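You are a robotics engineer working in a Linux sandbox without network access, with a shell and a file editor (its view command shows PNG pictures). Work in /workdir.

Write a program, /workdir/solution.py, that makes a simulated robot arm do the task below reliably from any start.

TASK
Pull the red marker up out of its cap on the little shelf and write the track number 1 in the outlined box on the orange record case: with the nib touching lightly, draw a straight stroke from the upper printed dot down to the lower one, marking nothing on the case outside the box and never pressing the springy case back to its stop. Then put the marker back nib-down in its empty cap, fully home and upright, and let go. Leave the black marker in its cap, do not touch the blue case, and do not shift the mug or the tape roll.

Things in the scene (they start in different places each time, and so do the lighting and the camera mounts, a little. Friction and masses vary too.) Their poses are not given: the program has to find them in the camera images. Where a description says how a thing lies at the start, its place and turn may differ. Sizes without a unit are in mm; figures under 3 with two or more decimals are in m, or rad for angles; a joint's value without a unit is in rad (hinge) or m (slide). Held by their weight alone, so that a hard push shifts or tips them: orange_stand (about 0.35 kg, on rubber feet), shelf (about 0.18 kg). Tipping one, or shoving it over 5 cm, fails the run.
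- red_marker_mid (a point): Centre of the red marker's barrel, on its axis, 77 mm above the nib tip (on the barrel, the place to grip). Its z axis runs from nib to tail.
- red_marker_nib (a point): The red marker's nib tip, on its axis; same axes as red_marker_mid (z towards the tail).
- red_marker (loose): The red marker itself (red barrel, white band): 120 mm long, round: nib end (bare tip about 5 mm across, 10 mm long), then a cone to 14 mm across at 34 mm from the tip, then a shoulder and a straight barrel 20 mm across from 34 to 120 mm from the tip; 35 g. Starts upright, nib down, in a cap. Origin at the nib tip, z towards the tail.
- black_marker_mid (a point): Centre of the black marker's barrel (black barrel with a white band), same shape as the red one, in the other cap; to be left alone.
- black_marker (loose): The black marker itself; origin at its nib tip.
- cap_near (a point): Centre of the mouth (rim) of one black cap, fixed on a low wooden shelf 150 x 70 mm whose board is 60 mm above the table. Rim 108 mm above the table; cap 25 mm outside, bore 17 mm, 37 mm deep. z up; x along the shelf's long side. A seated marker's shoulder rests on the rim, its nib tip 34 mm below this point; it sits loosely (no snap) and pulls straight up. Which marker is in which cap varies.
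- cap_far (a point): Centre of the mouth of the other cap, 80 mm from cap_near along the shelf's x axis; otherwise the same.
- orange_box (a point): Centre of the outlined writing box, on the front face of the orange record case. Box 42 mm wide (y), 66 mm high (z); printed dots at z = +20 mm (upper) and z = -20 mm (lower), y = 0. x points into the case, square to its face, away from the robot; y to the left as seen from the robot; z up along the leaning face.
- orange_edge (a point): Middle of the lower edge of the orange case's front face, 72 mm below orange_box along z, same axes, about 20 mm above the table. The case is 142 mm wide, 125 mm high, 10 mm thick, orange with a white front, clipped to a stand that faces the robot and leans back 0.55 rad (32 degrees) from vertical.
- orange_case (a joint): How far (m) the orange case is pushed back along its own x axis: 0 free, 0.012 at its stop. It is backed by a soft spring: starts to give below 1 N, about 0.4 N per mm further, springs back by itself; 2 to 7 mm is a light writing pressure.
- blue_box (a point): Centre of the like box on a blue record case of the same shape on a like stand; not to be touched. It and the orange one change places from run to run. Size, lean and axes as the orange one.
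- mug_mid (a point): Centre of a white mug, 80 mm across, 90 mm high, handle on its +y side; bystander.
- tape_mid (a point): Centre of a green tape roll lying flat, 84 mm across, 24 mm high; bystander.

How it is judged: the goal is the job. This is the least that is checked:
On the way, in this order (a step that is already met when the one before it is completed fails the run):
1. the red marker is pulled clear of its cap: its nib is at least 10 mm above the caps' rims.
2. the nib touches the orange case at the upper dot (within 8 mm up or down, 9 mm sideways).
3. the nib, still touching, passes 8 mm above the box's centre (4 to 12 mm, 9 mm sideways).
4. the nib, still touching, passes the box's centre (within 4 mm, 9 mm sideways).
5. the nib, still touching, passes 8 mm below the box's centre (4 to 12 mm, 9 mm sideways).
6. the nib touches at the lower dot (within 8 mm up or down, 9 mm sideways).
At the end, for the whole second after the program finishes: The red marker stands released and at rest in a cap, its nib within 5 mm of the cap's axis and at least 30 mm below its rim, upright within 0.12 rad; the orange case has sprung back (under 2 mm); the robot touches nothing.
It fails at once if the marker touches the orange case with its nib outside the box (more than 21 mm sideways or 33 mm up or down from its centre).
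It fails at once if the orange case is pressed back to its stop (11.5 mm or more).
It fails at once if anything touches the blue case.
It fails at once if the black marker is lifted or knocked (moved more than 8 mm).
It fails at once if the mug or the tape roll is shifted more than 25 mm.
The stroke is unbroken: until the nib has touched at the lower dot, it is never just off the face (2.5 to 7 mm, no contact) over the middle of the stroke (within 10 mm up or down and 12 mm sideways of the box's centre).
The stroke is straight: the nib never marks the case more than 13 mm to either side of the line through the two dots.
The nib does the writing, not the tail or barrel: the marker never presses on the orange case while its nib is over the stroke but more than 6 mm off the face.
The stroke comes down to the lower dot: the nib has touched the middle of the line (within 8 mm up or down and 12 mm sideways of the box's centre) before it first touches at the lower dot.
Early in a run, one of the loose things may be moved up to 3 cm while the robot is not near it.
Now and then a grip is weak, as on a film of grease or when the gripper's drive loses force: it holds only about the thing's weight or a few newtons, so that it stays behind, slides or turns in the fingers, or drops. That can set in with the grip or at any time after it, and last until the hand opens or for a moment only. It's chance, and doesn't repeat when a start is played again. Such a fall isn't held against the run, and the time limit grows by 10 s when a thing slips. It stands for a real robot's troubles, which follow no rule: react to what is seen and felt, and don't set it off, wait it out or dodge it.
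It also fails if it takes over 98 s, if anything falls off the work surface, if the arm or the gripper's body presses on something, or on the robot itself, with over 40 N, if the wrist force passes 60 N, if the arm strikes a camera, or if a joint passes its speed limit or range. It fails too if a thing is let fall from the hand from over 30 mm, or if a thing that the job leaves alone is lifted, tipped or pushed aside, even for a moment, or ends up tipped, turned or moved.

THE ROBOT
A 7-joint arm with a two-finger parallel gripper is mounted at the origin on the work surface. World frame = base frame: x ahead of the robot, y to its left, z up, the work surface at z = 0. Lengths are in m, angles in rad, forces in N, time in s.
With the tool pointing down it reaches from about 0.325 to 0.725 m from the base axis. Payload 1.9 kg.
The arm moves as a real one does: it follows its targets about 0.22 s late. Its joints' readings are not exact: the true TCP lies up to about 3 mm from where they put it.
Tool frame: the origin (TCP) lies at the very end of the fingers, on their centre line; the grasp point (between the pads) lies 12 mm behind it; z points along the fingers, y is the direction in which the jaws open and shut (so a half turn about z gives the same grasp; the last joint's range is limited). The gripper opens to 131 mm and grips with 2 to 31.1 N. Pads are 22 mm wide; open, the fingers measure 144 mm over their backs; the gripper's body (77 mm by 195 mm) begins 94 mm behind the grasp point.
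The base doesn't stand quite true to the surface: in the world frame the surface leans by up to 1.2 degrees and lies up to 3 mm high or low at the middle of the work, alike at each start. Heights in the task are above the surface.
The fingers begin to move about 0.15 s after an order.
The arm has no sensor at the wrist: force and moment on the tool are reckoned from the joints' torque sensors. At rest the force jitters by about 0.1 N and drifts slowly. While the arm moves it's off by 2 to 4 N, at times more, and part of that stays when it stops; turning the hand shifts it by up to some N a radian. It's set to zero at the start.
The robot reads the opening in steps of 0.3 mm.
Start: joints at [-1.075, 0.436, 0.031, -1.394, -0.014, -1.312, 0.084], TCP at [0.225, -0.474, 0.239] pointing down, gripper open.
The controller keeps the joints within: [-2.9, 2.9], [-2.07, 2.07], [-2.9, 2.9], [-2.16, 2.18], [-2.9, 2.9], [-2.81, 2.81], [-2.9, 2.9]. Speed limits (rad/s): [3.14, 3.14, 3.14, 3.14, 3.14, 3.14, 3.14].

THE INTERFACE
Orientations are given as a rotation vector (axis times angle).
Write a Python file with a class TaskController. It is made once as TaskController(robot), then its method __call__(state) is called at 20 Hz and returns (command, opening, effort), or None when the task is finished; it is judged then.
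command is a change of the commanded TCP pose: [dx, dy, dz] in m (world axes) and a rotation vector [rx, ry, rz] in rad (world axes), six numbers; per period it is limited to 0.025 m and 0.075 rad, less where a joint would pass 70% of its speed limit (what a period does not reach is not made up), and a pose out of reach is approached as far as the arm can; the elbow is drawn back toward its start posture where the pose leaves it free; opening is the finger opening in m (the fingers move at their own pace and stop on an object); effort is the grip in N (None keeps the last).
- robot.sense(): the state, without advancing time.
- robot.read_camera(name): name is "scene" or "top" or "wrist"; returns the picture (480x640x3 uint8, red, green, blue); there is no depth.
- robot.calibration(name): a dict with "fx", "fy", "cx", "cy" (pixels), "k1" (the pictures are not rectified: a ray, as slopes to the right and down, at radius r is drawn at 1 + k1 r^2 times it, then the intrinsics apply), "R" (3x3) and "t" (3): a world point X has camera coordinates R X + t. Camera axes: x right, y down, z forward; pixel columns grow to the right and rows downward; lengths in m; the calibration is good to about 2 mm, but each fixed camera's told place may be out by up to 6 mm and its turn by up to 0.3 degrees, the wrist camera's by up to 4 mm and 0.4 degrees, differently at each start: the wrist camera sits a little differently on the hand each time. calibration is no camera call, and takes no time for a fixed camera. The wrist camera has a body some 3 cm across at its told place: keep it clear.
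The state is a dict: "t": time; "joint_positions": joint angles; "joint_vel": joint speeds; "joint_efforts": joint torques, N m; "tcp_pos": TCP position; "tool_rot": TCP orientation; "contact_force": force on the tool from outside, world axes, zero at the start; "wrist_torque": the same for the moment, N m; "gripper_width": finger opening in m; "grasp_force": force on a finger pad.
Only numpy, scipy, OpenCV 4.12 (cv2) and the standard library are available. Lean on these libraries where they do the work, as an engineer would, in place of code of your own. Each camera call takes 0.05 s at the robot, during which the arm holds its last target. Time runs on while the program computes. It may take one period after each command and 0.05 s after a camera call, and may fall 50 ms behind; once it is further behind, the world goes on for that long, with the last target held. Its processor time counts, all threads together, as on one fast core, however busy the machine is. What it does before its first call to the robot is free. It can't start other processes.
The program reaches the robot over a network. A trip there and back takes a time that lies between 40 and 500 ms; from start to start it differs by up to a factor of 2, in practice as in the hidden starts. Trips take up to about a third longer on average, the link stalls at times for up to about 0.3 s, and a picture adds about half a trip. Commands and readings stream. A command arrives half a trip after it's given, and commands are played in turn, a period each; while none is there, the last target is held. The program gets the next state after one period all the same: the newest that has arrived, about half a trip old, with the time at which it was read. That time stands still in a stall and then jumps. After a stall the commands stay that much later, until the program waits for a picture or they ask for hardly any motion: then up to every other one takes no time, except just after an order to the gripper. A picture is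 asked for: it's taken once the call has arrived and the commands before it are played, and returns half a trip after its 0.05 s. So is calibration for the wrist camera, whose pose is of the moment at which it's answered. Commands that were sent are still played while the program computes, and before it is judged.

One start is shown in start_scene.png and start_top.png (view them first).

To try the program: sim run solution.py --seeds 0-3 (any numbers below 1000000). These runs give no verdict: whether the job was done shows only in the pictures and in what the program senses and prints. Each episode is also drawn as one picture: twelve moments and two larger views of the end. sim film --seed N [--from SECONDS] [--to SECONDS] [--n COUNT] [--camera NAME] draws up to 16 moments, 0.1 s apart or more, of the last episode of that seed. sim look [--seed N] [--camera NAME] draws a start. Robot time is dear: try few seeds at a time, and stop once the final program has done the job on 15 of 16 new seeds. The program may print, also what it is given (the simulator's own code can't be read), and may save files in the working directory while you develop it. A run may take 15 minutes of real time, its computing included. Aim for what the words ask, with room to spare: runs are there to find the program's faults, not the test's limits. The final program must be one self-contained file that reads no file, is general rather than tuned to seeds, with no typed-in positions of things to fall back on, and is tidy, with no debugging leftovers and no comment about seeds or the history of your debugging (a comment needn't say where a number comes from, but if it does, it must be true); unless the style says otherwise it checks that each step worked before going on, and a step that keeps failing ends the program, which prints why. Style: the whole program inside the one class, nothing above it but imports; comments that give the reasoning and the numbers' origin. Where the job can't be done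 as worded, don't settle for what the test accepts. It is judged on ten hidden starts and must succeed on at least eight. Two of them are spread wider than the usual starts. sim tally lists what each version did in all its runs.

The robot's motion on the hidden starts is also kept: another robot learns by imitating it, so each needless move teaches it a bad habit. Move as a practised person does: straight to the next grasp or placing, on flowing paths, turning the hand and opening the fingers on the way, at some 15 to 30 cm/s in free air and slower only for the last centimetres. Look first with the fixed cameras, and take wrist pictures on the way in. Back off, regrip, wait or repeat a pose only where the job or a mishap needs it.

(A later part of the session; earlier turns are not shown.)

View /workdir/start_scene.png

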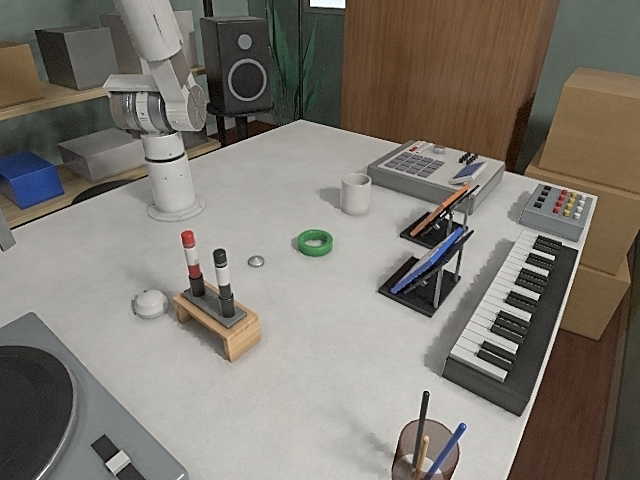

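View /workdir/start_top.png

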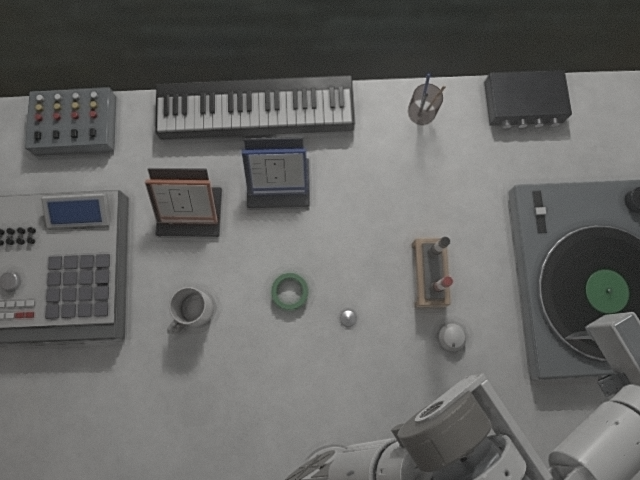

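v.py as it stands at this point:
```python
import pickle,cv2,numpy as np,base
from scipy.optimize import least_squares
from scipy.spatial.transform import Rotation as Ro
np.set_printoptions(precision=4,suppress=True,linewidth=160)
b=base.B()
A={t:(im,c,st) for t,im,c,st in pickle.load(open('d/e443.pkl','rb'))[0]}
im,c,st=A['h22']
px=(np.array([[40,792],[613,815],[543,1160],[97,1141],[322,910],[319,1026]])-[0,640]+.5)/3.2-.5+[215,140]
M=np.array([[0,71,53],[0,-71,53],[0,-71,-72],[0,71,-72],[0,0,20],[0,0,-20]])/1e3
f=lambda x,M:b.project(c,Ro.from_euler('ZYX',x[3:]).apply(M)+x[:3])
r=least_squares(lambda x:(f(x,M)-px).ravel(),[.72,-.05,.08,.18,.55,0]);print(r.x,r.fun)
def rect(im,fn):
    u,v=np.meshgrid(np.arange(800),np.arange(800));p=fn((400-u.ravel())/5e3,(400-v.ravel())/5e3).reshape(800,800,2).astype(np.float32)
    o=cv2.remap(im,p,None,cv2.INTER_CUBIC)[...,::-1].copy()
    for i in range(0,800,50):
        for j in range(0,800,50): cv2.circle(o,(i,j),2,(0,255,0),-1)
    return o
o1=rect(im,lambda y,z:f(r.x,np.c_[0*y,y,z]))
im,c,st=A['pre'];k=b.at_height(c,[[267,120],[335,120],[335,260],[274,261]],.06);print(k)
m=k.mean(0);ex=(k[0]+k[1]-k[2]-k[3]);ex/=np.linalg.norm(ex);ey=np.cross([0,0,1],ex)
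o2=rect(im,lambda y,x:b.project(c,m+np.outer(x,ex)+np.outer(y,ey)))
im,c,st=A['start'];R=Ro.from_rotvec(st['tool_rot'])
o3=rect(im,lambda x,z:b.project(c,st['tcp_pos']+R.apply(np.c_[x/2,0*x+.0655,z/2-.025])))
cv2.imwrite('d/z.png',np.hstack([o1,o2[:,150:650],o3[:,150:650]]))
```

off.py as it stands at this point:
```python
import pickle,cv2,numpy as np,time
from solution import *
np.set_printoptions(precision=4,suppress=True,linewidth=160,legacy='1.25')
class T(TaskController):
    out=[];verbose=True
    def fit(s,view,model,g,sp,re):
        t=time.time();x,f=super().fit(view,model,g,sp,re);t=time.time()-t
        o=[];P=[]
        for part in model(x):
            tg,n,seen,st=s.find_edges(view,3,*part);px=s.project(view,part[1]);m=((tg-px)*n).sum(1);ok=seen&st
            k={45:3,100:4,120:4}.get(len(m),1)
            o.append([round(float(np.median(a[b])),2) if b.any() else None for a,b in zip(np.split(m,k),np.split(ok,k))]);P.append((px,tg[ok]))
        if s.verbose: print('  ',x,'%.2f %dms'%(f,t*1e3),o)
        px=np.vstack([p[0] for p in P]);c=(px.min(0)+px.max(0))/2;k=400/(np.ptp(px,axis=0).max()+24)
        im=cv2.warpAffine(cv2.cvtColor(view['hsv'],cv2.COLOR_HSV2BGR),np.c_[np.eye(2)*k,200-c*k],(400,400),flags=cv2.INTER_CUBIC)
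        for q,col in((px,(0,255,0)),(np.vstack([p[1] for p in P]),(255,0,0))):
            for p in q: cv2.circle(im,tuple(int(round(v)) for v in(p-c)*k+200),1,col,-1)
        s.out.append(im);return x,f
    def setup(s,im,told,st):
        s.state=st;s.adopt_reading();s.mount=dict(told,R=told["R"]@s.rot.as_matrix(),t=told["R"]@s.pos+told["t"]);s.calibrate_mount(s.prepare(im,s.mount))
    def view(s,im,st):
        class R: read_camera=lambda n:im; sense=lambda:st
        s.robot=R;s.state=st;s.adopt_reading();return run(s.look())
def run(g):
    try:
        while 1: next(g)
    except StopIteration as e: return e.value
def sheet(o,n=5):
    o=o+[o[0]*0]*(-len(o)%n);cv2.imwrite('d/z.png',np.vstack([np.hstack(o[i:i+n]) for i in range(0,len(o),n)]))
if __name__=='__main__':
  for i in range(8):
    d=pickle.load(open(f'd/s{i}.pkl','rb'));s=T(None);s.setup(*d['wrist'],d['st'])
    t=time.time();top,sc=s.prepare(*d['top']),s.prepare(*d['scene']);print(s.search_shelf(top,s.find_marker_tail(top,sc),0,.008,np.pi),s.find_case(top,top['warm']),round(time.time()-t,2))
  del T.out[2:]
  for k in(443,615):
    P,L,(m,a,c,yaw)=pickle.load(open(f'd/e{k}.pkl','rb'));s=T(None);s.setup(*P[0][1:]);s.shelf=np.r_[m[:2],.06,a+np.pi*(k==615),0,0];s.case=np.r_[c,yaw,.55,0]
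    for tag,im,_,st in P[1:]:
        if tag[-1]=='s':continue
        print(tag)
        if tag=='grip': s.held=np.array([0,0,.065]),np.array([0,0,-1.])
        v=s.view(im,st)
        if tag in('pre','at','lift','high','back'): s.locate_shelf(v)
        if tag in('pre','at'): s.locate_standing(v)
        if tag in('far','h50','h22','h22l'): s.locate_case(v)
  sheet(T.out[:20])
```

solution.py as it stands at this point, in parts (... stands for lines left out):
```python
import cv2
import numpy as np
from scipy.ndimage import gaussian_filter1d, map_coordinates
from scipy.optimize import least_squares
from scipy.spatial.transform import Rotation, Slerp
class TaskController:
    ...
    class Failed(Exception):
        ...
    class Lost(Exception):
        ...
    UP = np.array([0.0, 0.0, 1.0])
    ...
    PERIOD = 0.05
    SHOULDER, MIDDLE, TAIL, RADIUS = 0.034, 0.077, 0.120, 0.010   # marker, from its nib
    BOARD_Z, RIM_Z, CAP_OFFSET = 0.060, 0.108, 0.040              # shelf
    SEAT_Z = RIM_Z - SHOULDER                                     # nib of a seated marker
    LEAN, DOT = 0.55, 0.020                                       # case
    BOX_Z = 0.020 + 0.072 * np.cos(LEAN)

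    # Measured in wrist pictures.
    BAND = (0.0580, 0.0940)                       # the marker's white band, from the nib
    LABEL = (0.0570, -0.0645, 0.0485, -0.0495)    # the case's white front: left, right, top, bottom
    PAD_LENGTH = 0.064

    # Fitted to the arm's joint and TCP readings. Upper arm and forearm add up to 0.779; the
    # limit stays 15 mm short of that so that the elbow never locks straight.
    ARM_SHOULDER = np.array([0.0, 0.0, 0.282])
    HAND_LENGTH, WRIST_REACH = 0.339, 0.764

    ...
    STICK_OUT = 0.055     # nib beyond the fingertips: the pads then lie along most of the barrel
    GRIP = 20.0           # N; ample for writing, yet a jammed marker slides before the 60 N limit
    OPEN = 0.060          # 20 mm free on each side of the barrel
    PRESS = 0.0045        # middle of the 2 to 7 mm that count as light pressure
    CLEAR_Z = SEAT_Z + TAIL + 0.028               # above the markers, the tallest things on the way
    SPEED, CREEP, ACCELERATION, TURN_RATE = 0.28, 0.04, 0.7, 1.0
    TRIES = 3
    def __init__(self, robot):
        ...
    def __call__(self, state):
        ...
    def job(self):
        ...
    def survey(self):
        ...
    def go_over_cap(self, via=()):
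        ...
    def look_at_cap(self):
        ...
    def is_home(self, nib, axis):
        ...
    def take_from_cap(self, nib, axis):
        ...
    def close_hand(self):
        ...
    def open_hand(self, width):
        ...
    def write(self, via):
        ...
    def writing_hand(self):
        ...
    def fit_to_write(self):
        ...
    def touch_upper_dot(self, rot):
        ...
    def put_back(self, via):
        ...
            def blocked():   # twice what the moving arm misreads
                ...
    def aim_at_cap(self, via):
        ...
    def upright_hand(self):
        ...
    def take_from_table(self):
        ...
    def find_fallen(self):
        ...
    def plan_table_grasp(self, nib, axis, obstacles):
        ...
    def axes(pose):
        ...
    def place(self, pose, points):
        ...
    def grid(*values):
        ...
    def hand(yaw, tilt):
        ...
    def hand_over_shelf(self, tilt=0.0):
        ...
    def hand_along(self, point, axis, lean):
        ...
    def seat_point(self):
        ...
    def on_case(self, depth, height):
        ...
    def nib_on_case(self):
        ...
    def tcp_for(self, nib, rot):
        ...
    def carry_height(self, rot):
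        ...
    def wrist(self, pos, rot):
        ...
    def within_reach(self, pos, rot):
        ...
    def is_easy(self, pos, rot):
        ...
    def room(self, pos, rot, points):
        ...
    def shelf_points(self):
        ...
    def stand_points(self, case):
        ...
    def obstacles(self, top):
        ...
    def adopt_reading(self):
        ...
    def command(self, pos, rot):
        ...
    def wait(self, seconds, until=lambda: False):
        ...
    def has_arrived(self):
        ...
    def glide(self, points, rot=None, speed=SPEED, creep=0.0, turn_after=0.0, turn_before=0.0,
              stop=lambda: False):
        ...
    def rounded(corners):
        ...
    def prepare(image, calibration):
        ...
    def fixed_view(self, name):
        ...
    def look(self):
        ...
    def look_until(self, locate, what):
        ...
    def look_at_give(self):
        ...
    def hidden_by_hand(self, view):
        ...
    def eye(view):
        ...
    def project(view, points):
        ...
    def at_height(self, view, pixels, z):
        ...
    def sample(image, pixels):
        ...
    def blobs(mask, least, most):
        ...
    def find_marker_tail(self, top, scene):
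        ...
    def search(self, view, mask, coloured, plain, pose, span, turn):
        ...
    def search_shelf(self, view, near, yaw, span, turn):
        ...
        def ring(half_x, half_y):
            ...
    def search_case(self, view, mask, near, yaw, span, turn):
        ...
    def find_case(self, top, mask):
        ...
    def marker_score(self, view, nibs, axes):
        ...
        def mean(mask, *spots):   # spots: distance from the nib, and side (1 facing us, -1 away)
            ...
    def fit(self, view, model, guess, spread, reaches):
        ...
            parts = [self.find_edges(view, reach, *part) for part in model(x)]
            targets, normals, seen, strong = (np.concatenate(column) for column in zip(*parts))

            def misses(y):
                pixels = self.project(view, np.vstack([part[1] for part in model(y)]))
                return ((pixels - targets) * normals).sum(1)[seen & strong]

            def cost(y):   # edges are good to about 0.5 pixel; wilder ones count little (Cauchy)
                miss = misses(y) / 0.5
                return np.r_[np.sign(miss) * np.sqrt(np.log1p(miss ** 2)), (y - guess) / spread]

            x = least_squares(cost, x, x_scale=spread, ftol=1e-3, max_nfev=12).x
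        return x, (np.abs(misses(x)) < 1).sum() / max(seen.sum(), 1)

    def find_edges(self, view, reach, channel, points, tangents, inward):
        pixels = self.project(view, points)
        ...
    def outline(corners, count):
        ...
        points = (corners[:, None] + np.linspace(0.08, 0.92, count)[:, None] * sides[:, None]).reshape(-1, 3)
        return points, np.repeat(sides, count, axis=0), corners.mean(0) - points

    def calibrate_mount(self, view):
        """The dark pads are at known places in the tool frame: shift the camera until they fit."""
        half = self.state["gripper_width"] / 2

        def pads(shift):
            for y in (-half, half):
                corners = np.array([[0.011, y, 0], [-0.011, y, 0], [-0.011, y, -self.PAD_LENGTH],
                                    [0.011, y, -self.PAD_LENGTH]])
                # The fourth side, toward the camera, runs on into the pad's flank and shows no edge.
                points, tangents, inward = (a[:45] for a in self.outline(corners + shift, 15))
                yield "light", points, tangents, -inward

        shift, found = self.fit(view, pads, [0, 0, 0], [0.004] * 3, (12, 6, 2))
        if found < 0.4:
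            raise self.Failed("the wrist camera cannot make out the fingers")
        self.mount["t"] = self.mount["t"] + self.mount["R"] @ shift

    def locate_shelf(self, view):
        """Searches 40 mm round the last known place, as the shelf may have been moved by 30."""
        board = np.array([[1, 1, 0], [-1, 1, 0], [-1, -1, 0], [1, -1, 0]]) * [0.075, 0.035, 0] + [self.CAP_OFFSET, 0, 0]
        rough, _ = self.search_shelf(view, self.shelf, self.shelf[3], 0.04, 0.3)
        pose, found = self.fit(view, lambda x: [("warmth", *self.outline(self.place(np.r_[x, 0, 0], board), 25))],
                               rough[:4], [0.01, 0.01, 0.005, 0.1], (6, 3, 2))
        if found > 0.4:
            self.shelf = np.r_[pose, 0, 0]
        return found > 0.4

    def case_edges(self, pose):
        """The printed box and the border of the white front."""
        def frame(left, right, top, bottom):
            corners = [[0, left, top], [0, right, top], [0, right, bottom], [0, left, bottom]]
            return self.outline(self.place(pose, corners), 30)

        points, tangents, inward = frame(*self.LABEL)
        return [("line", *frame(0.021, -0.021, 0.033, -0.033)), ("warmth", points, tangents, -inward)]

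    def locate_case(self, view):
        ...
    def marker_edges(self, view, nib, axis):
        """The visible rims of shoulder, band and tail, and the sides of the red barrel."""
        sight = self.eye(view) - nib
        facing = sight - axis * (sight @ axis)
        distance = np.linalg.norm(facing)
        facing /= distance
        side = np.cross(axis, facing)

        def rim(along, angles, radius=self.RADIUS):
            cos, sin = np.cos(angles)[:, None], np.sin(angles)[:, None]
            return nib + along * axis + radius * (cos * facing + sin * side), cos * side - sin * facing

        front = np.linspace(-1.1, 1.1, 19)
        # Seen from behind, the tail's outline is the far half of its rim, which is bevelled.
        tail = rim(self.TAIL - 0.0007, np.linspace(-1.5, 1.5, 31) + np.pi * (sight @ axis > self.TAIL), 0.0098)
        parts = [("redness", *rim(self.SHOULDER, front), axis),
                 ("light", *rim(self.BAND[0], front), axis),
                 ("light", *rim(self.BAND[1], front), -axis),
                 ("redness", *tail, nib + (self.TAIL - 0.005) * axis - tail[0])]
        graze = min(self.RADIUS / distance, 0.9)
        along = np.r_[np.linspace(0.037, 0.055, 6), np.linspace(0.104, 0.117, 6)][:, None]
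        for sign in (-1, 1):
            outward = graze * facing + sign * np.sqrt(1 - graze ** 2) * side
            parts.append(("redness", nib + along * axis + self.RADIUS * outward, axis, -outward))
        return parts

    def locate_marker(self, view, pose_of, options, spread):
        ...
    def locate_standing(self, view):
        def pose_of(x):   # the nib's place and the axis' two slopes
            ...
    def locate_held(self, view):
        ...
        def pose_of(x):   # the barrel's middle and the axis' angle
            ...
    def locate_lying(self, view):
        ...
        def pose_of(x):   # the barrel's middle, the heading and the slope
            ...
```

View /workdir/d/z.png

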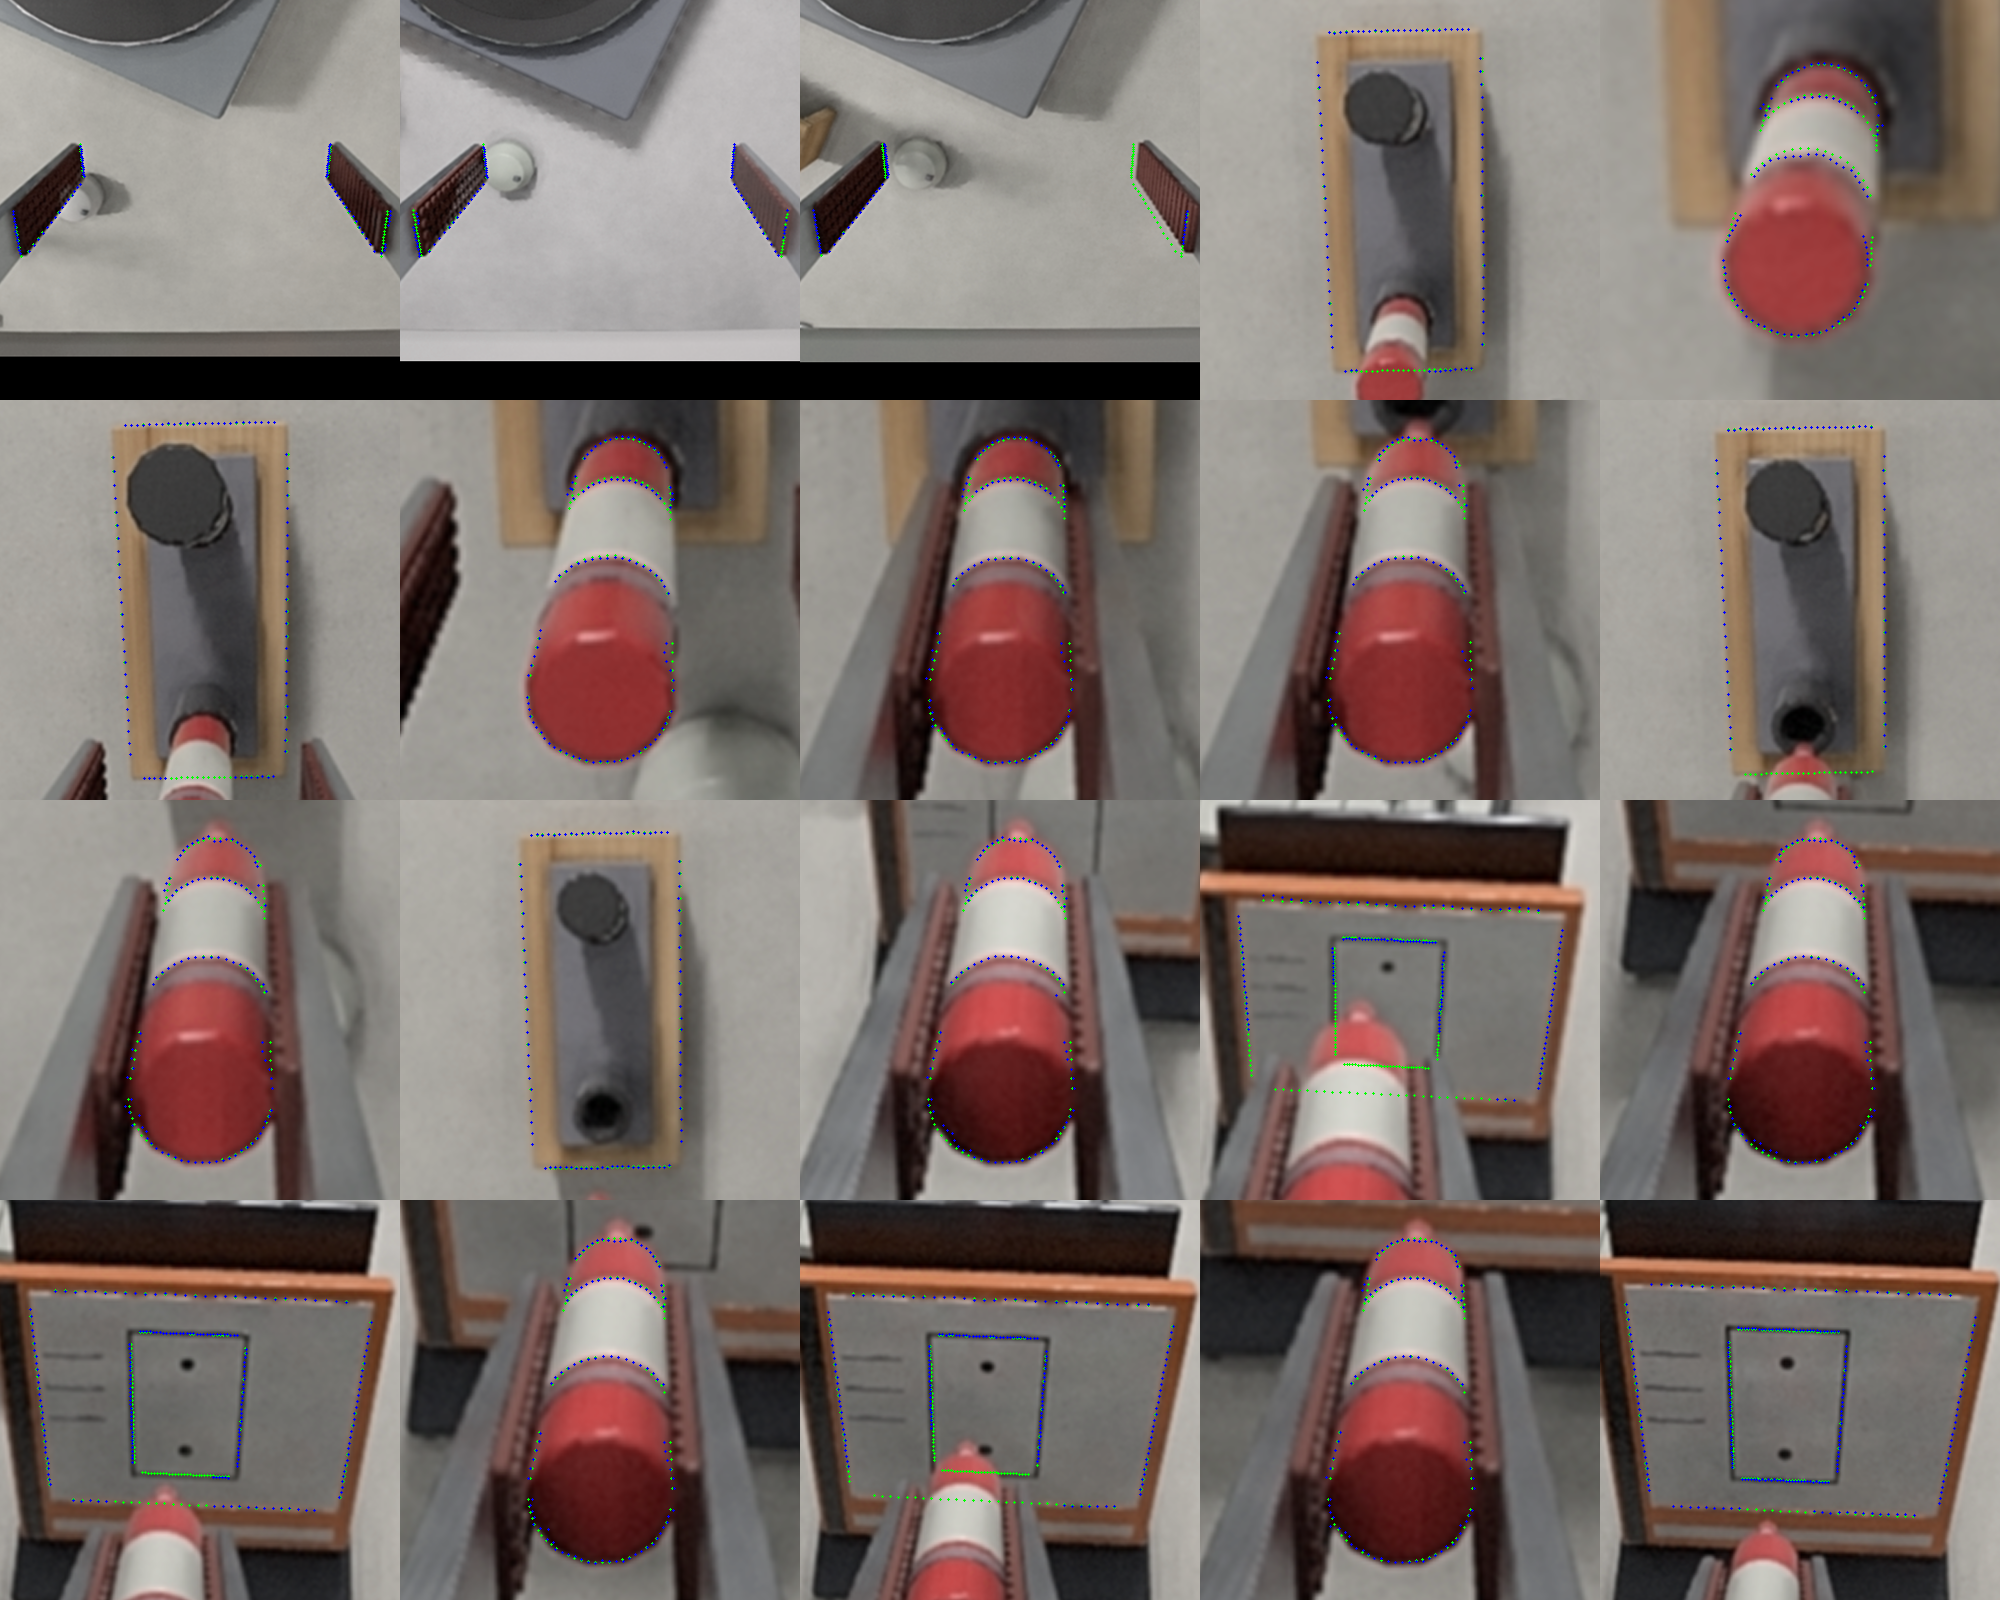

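```bash
cd /workdir; python3 - <<'E'
s=open('solution.py').read()
s=s.replace('''            def cost(y):   # edges are good to about 0.5 pixel; wilder ones count little (Cauchy)
                miss = misses(y) / 0.5
                return np.r_[np.sign(miss) * np.sqrt(np.log1p(miss ** 2)), (y - guess) / spread]
''','''            def cost(y):   # edges are good to about 0.5 pixel; outliers count less each round (Cauchy)
                tolerance = (reach - 1) * 0.7
                miss = misses(y) / tolerance
                return np.r_[np.sign(miss) * np.sqrt(np.log1p(miss ** 2)) * tolerance / 0.5, (y - guess) / spread]
''').replace("frame(0.021, -0.021, 0.033, -0.033)","frame(*self.BOX_LINE)").replace("    PAD_LENGTH =","    BOX_LINE = (0.0216, -0.0216, 0.0336, -0.0336)  # likewise the middle of the box's printed line\n    PAD_LENGTH =")
open('solution.py','w').write(s)
E
cat > v.py <<'E'
from off import *
for i in range(8):
    d=pickle.load(open(f'd/s{i}.pkl','rb'));s=T(None)
    def cm(view):
        half=.06555
        def pads(x):
            for y in(-half,half):
                c=np.array([[.011,y,0],[-.011,y,0],[-.011,y,-x[3]],[.011,y,-x[3]]])
                p,t,n=(a[:45] for a in s.outline(Rotation.from_rotvec(x[4:]).apply(c)+x[:3],15)); yield 'light',p,t,-n
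        s.fit(view,pads,[0,0,0,.064,0,0,0],[.004]*4+[.003]*3,(12,6,2))
    s.calibrate_mount=cm;s.setup(*d['wrist'],d['st'])
for i,p in((3,[.7414,-.0547,.0748,.121,.561,-.0147]),(4,[.6824,.1591,.0709,-.0829,.5594,-.0209])):
    d=pickle.load(open(f'd/s{i}.pkl','rb'));top=s.prepare(*d['top']);q=s.find_case(top,top['warm'])[0]
    c=s.project(top,q[:3]);im=cv2.warpAffine(d['top'][0][...,::-1].copy(),np.c_[np.eye(2)*4,200-c*4],(400,400))
    for pose,col in((np.array(p),(0,255,0)),(q,(255,0,0))):
        for part in s.case_edges(pose):
            for u in s.project(top,part[1]):cv2.circle(im,tuple(int(v) for v in(u-c)*4+200),1,col,-1)
    T.out.append(im)
sheet(T.out)
E
python3 off.py | tail -n +17;  python3 v.py
```

View /workdir/d/z.png

```text
   [ 0.0031  0.0003 -0.0038] 0.68 27ms [[0.25, 0.25, 1.75], [-0.25, -0.13, -1.13]]
pre
   [ 0.4375 -0.3102  0.0582 -0.0516] 0.87 22ms [[0.12, -0.13, 0.0, 0.0]]
   [ 0.4363 -0.3094  0.0683  0.0145  0.0019] 0.82 31ms [[-0.25], [0.25], [-0.75], [0.25], [0.63], [0.38]]
at
   [ 0.4368 -0.3107  0.0577 -0.0527] 0.88 21ms [[0.12, -0.13, 0.13, -0.12]]
   [ 0.4353 -0.3101  0.0676  0.0023  0.0052] 0.88 29ms [[-0.37], [0.5], [-0.25], [0.12], [-0.12], [-0.44]]
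grip
   [-0.0066  0.     -0.0024  0.    ] 0.84 34ms [[-0.37], [0.5], [0.12], [0.0], [0.88], [-0.88]]
lift
   [-0.0066  0.     -0.0026  0.0054] 0.81 30ms [[-0.13], [0.13], [0.13], [0.0], [0.87], [-0.88]]
   [ 0.4374 -0.3108  0.0581 -0.0507] 1.00 22ms [[0.0, None, 0.0, 0.0]]
high
   [-0.0065  0.0001 -0.0028  0.0065] 0.84 25ms [[0.0], [0.12], [0.0], [0.0], [1.5], [-0.75]]
   [ 0.4368 -0.3107  0.0591 -0.0518] 1.00 16ms [[0.12, -0.13, 0.13, 0.0]]
far
   [-0.0064  0.0001 -0.0029  0.0087] 0.81 31ms [[0.0], [0.0], [0.0], [0.0], [0.63], [-0.25]]
   [ 0.7408 -0.0527  0.068   0.1121  0.5934 -0.0149] 0.96 35ms [[0.5, 0.37, None, 0.12], [0.63, 0.0, None, -0.13]]
h50
   [-0.0065  0.0001 -0.0026  0.007 ] 0.77 31ms [[-0.25], [0.12], [0.12], [0.0], [0.44], [-0.31]]
   [ 0.7399 -0.0532  0.0701  0.1177  0.5648 -0.0171] 1.00 49ms [[0.19, 0.5, 0.0, 0.0], [0.25, 0.13, 0.0, -0.12]]
h22
   [-0.0064  0.0002 -0.0029  0.0074] 0.88 33ms [[-0.12], [0.12], [0.0], [0.12], [0.56], [-0.5]]
   [ 0.7401 -0.053   0.0715  0.1173  0.5617 -0.0179] 1.00 36ms [[0.25, 0.5, None, 0.12], [0.13, 0.13, -0.12, -0.12]]
h22l
   [-0.0066  0.0002 -0.0025  0.0087] 0.82 28ms [[0.0], [0.12], [-0.06], [0.0], [0.25], [-0.37]]
   [ 0.7397 -0.0536  0.0718  0.1196  0.5632 -0.0156] 1.00 39ms [[0.0, 0.62, -0.12, 0.12], [0.0, 0.25, -0.12, -0.12]]
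back
   [-0.0065  0.0001 -0.0029  0.0078] 0.82 31ms [[-0.31], [0.13], [0.0], [0.0], [1.25], [-0.63]]
   [ 0.437  -0.3108  0.0561 -0.0509] 1.00 21ms [[0.0, None, 0.0, 0.0]]
   [ 0.0036  0.0004 -0.0003] 0.74 23ms [[1.0, 0.25, 0.5], [0.62, -0.38, 2.75]]
pre
   [ 0.6226 -0.2232  0.0608  3.0944] 0.84 16ms [[0.63, -0.25, 0.63, -0.69]]
   [ 0.6196 -0.2223  0.0706  0.0246  0.0006] 0.72 33ms [[-0.25], [0.5], [-1.13], [0.37], [0.94], [0.56]]
at
   [ 0.617  -0.2231  0.053   3.0933] 0.61 14ms [[0.0, None, 0.0, 0.0]]
   [ 0.6175 -0.2227  0.0633  0.0042  0.0065] 0.88 30ms [[-0.25], [0.37], [-0.13], [0.12], [0.12], [-0.31]]
grip
   [-0.0088 -0.0005  0.0117 -0.2301] 0.54 38ms [[None], [-1.25], [-0.12], [0.13], [0.5], [-1.5]]
lift
   [-0.0098 -0.0001  0.0028 -0.0048] 0.89 30ms [[-0.19], [0.13], [0.12], [0.0], [1.0], [-0.25]]
   [ 0.6246 -0.2249  0.0535  3.0873] 0.98 18ms [[0.0, 0.0, 0.0, None]]
high
   [-0.0098 -0.      0.003  -0.0038] 0.85 25ms [[-0.25], [0.13], [0.12], [0.0], [1.12], [-0.12]]
   [ 0.6227 -0.2239  0.0527  3.0909] 1.00 19ms [[0.0, 0.0, 0.0, None]]
far
   [-0.0092 -0.0001  0.0015  0.0024] 0.84 30ms [[-0.13], [0.12], [0.0], [0.0], [0.37], [-0.25]]
   [ 0.6823  0.1579  0.0657 -0.0762  0.5903 -0.0142] 1.00 30ms [[0.38, 0.38, None, 0.0], [0.5, 0.13, None, -0.25]]
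h50
   [-0.0093 -0.0001  0.0015  0.0043] 0.84 27ms [[-0.06], [0.0], [0.12], [0.12], [0.06], [-0.5]]
   [ 0.6817  0.1579  0.0688 -0.0829  0.5699 -0.022 ] 1.00 31ms [[0.19, 0.44, -0.06, 0.0], [0.13, 0.13, -0.13, -0.12]]
h22
   [-0.0093 -0.0001  0.0017  0.0008] 0.88 25ms [[-0.12], [0.12], [0.12], [0.13], [0.13], [-0.5]]
   [ 0.6821  0.159   0.0706 -0.0861  0.5621 -0.0242] 1.00 29ms [[0.13, 0.38, None, 0.12], [0.19, 0.25, -0.13, -0.12]]
h22l
   [-0.0093 -0.0001  0.0019  0.0023] 0.87 25ms [[-0.25], [0.12], [0.0], [0.12], [0.0], [-0.5]]
   [ 0.6825  0.1592  0.0715 -0.0843  0.5624 -0.022 ] 1.00 34ms [[0.0, 0.5, 0.0, 0.12], [0.0, 0.25, 0.0, 0.0]]
back
   [-0.0098 -0.0001  0.003  -0.0065] 0.88 27ms [[-0.25], [0.25], [0.13], [0.0], [1.0], [-0.13]]
   [ 0.6254 -0.2243  0.0521  3.0905] 0.98 19ms [[0.13, 0.0, 0.13, None]]
   [ 0.0009  0.0014 -0.0038  0.0647 -0.0004  0.002  -0.0038] 0.80 40ms [[0.0, 0.0, 0.13], [0.06, -0.13, 0.38]]
   [ 0.0013 -0.0022 -0.003   0.067   0.0032 -0.      0.0018] 0.76 41ms [[0.06, -0.25, -2.56], [0.12, 0.12, 0.0]]
   [ 0.0002  0.001  -0.0019  0.065  -0.0057  0.0015  0.002 ] 0.82 34ms [[0.06, 0.0, 0.06], [0.0, 0.0, -0.13]]
   [ 0.0032  0.0004 -0.0041  0.0649 -0.0013  0.0009 -0.0012] 0.82 39ms [[0.13, 0.0, 0.13], [0.0, -0.12, -2.75]]
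   [ 0.0037  0.0004  0.0006  0.0651 -0.0018  0.0007 -0.0033] 0.82 45ms [[0.19, 0.0, 0.12], [0.0, -0.25, -2.69]]
   [ 0.0059  0.0013 -0.0009  0.0648 -0.0054  0.0017  0.0005] 0.81 39ms [[0.06, 0.0, 0.12], [-0.12, 0.0, -2.13]]
   [ 0.0028  0.0015 -0.0054  0.0648 -0.0029  0.0007 -0.0029] 0.81 43ms [[0.06, 0.0, 0.13], [0.0, -0.25, -2.75]]
   [ 0.0028 -0.0003 -0.0032  0.066   0.0051 -0.0021  0.0045] 0.94 38ms [[-0.31, 0.0, -0.12], [0.12, 0.0, 0.12]]
```

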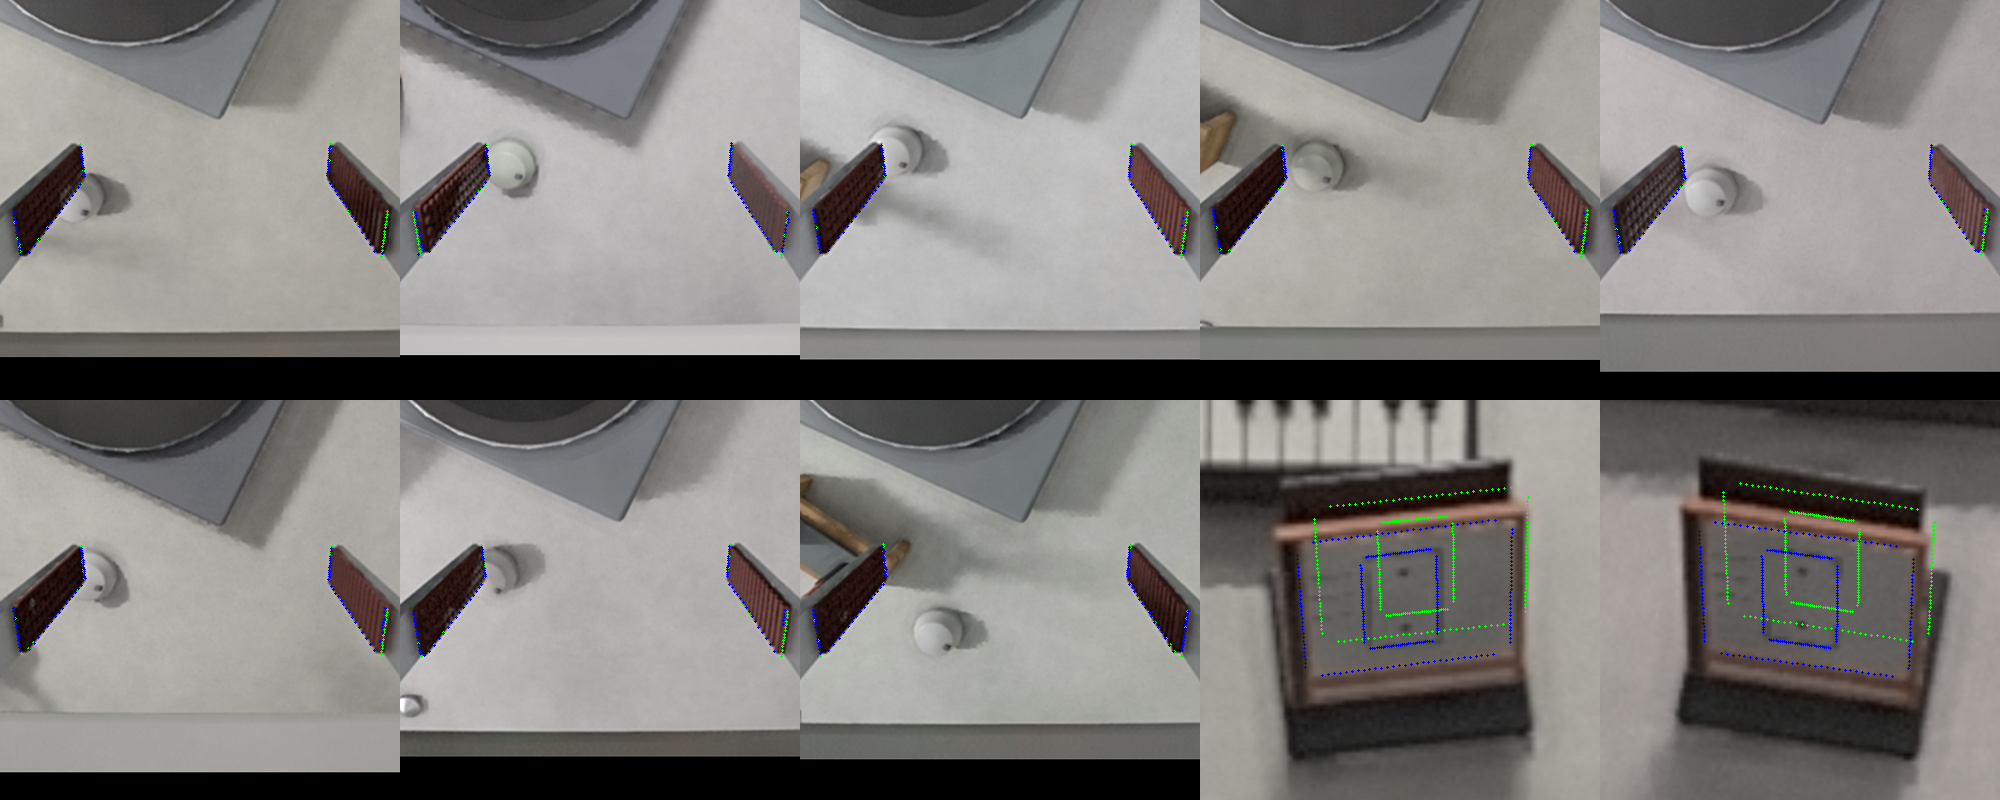

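```bash
cd /workdir; cat > v.py <<'E'
from off import *
s=T(None)
for i,k,p,nib,sh in((3,443,[.7401,-.053,.0715,.117,.561,-.0147],[-.0065,0,.074],[.437,-.3108,.058,-.05,0,0]),(4,615,[.6824,.1591,.0709,-.0829,.5594,-.0209],[-.0095,0,.079],[.622,-.2235,.053,3.09,0,0])):
    d=pickle.load(open(f'd/s{i}.pkl','rb'));P={t:(im,c,st) for t,im,c,st in pickle.load(open(f'd/e{k}.pkl','rb'))[0]}
    p=np.array(p);sh=np.array(sh);st=P['h22s'][2]
    pts=s.outline(s.place(p,np.array([[0,71,53],[0,-71,53],[0,-71,-72],[0,71,-72]])/1e3),20)[0]
    pts=np.vstack([pts,st['tcp_pos']+Rotation.from_rotvec(st['tool_rot']).apply([nib,[0,0,0]]),s.outline(s.place(sh,np.array([[115,35,0],[-35,35,0],[-35,-35,0],[115,-35,0]])/1e3),20)[0],s.place(sh,[[0,0,.134],[.08,0,.134]])])
    for (im,cam),ce in((d['scene'],p),(P['highs'][:2],p),(P['h22s'][:2],p),(d['scene'],sh),(P['h22s'][:2],sh)):
        c=s.project(cam,ce[:3]+[0,0,.03]);o=cv2.warpAffine(im[...,::-1].copy(),np.c_[np.eye(2)*3,200-c*3],(400,400))
        for u in s.project(cam,pts):cv2.circle(o,tuple(int(v) for v in(u-c)*3+200),2,(0,255,0),-1)
        T.out.append(o)
sheet(T.out)
E
python3 v.py
```

View /workdir/d/z.png

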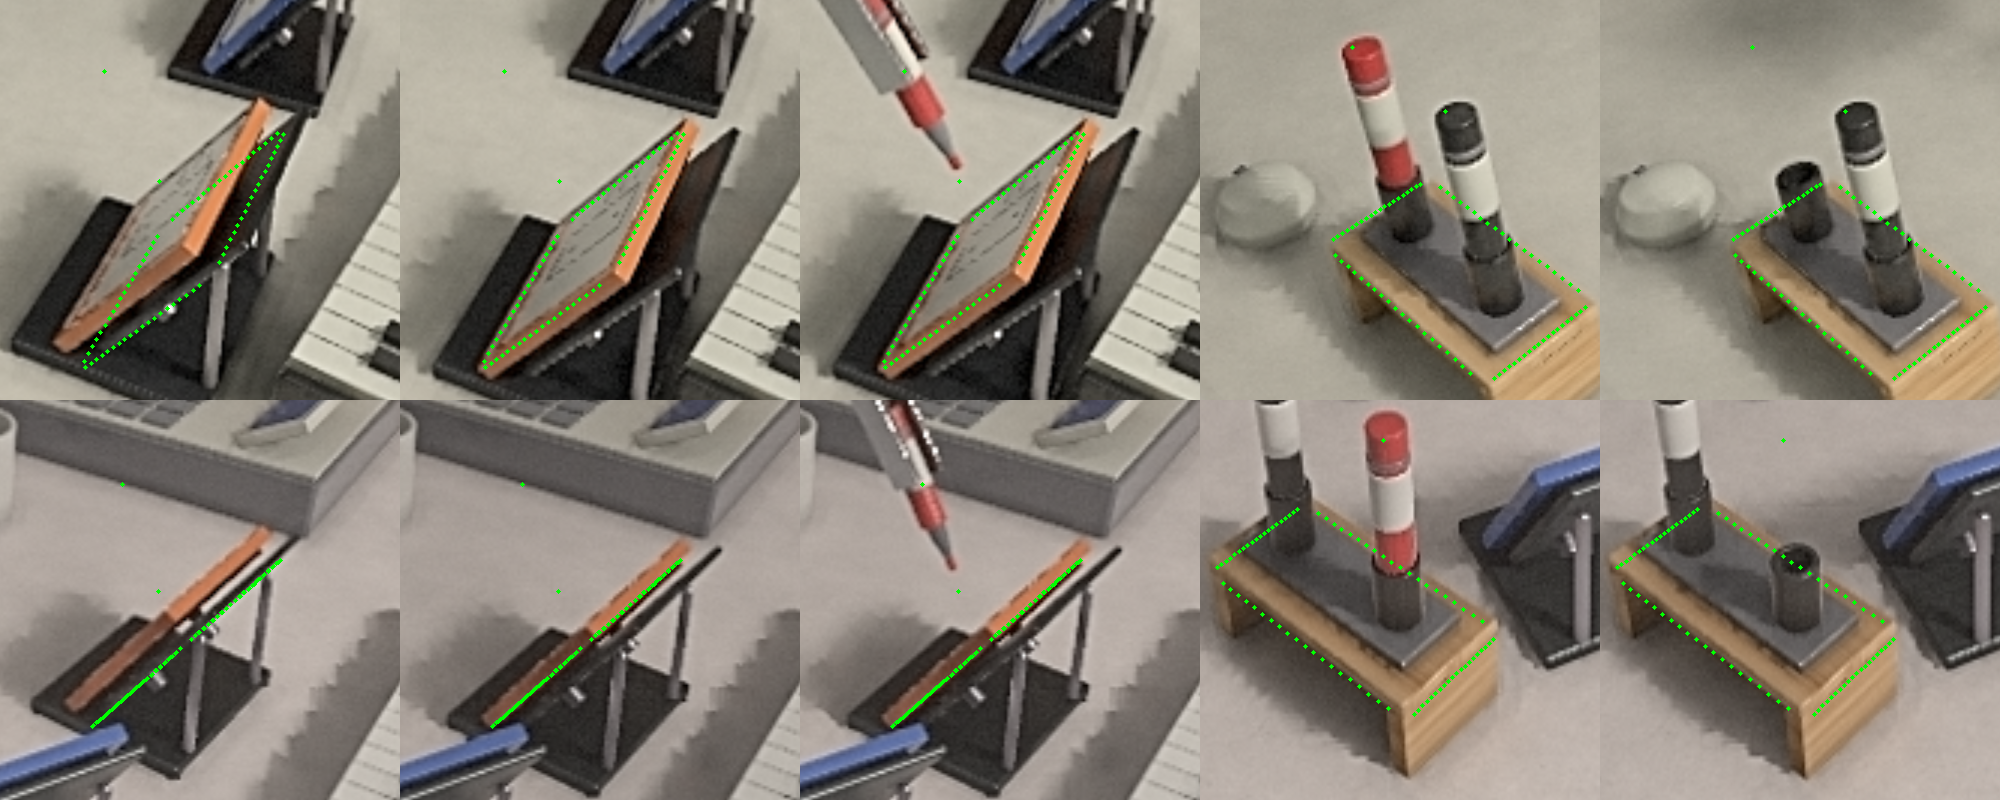

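```bash
cd /workdir; python3 - <<'E'
s=open('solution.py').read()
s=s.replace("PAD_LENGTH = 0.064","PAD_LENGTH = 0.065\n    RADII = (0.0100, 0.0100, 0.0098, 0.0100)      # as they show at shoulder, band, tail and sides")
s=s.replace("def rim(along, angles, radius=self.RADIUS):","def rim(along, angles, radius):")
s=s.replace("        front = np.linspace(-1.1","        at_shoulder, at_band, at_tail, at_sides = self.RADII\n        front = np.linspace(-1.1")
s=s.replace("self.TAIL), 0.0098)","self.TAIL), at_tail)").replace("rim(self.SHOULDER, front)","rim(self.SHOULDER, front, at_shoulder)").replace("], front)","], front, at_band)").replace("self.RADIUS * outward","at_sides * outward")
a=s.index("        def pads(shift)");b=s.index("    def locate_shelf")
s=s[:a]+'''        def pads(error):   # a shift and a turn, of the size that the task allows for
            for y in (-half, half):
                corners = np.array([[0.011, y, 0], [-0.011, y, 0], [-0.011, y, -self.PAD_LENGTH],
                                    [0.011, y, -self.PAD_LENGTH]])
                corners = Rotation.from_rotvec(error[3:]).apply(corners) + error[:3]
                # The fourth side, toward the camera, runs on into the pad's flank and shows no edge.
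                points, tangents, inward = (a[:45] for a in self.outline(corners, 15))
                yield "light", points[:30], tangents[:30], -inward[:30]

        error, found = self.fit(view, pads, np.zeros(6), [0.004] * 3 + [0.002] * 3, (14, 6, 2))
        if found < 0.55:
            raise self.Failed("the wrist camera cannot make out the fingers")
        self.mount["t"] = self.mount["t"] + self.mount["R"] @ error[:3]
        self.mount["R"] = self.mount["R"] @ Rotation.from_rotvec(error[3:]).as_matrix()

'''.replace('''                # The fourth side, toward the camera, runs on into the pad's flank and shows no edge.
                points, tangents, inward = (a[:45] for a in self.outline(corners, 15))
                yield "light", points[:30], tangents[:30], -inward[:30]''','''                # Only the first two sides, the tip and the far edge, stand out against the table.
                points, tangents, inward = (a[:40] for a in self.outline(corners, 20))
                yield "light", points, tangents, -inward''')+s[b:]
open('solution.py','w').write(s)
E
cat > bun.py <<'E'
from off import *
T.verbose=False
for i in range(8):
    d=pickle.load(open(f'd/s{i}.pkl','rb'));s=T(None);s.verbose=True;s.setup(*d['wrist'],d['st'])
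def bundle(items,x0,sp):
    x0=np.array(x0);sp=np.array(sp);x=x0
    for reach in(3,2,2):
        D=[[np.concatenate(c) for c in zip(*[s.find_edges(v,reach,*p) for p in m(x)])] for v,m in items]
        def f(y): return np.r_[np.concatenate([((s.project(v,np.vstack([p[1] for p in m(y)]))-d[0])*d[1]).sum(1)[d[2]&d[3]] for (v,m),d in zip(items,D)])/.4,(y-x0)/sp]
        x=least_squares(f,x,x_scale=sp,loss='soft_l1').x
    return x
MI=[];CI=[];mx=[.058,.094,.01,.01,.0098,.01];cx=[*s.LABEL,*s.BOX_LINE];msp=[.005]*6;csp=[.003]*8
def mm(v,j):
    def f(x):
        s.BAND=x[:2];s.RADII=x[2:6];a=np.r_[x[j+3:j+5],1];return s.marker_edges(v,x[j:j+3],a/np.linalg.norm(a))
    return v,f
def cm(v,j):
    def f(x):
        s.LABEL=x[:4];s.BOX_LINE=(x[4],-x[4],x[6],-x[6]);return s.case_edges(x[j:j+6])
    return v,f
for k in(443,615):
    P,L,(m,a,c,yaw)=pickle.load(open(f'd/e{k}.pkl','rb'));s=T(None);s.setup(*P[0][1:]);s.shelf=np.r_[m[:2],.06,a+np.pi*(k==615),0,0];s.case=np.r_[c,yaw,.55,0]
    for tag,im,_,st in P[1:]:
        if tag[-1]=='s':continue
        if tag=='grip': s.held=np.array([0,0,.065]),np.array([0,0,-1.])
        v=s.view(im,st)
        if tag in('pre','at'): s.locate_shelf(v);n=s.locate_standing(v);MI.append(mm(v,len(mx)));print(s.shelf)
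        if tag in('far','h50','h22','h22l'): s.locate_case(v);CI.append(cm(v,len(cx)))
    mx+=[*n[0],0,0];msp+=[.02]*3+[.01]*2;cx+=[*s.case];csp+=[.03]*6
print(bundle(MI,mx,msp)*1e3)
for i in range(8):
    d=pickle.load(open(f'd/s{i}.pkl','rb'));top,sc=s.prepare(*d['top']),s.prepare(*d['scene']);s.shelf=np.r_[s.find_marker_tail(top,sc)[:2],.058,0,0,0];n=s.locate_standing(sc)
    if n: MI.append(mm(sc,len(mx)));mx+=[*n[0],*n[1][:2]];msp+=[.006]*3+[.01]*2
print(bundle(MI,mx,msp)*1e3)
print(bundle(CI,cx,csp)*1e3)
E
python3 bun.py
```

```text
   [ 0.0009  0.0015 -0.0037  0.0025  0.001  -0.0014] 0.97 16ms [[0.0], [0.0]]
   [ 0.0014 -0.0023 -0.003   0.0002  0.0007  0.0002] 0.99 16ms [[0.0], [0.06]]
   [ 0.0002  0.0011 -0.0018 -0.0039  0.001   0.0035] 0.96 16ms [[0.0], [0.0]]
   [ 0.0032  0.0004 -0.0041  0.0006  0.0004  0.0002] 0.97 17ms [[0.0], [0.0]]
   [ 0.0038  0.0005  0.0007  0.0008  0.0003 -0.0011] 0.97 17ms [[0.0], [0.0]]
   [ 0.0059  0.0014 -0.0008 -0.0024  0.0013  0.0029] 0.99 17ms [[0.0], [0.0]]
   [ 0.0029  0.0016 -0.0053  0.0007  0.0003 -0.0004] 0.99 18ms [[0.0], [0.0]]
   [ 0.0028 -0.0005 -0.0033 -0.0003 -0.0002 -0.0005] 0.99 15ms [[0.0], [0.0]]
[ 0.4373 -0.3101  0.0582 -0.0512  0.      0.    ]
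[ 0.4367 -0.3106  0.0578 -0.0522  0.      0.    ]
[ 0.6224 -0.2232  0.062   3.0932  0.      0.    ]
[ 0.6168 -0.223   0.0544  3.0923  0.      0.    ]
[  62.1786   96.4404    9.0033    9.766     9.3175    9.5524  438.603  -310.4906   74.5395   10.7174    4.3908  620.8119 -223.1329   70.7334    7.3004
    7.7638]
[  61.556    96.2437    9.1132    9.7131    9.2304    9.3014  438.4793 -310.4723   74.8888   13.0145    4.5292  620.6677 -223.149    71.0064    9.1884
    8.1095  580.323  -346.6259   66.3947   17.5405    7.8623  495.7827 -239.3554   65.1706    9.7592    6.0341  434.0358 -306.5771   68.2307   10.1306
    8.1252  615.5454 -216.931    69.1958   12.9749    4.6297  418.5134 -158.5366   66.128     9.9107   21.2036  600.8026 -362.4191   73.2576   11.1933
    7.7154  339.0316 -313.4715   71.2658   13.0013    9.9353]
[ 55.7243 -64.0877  47.9622 -48.4206  21.035  -21.6     33.0287 -33.6    738.289  -53.2357  74.3703 132.9822 578.3247  -7.243  679.1414 159.2109  76.3431
 -65.7192 563.3884  -6.2847]
```

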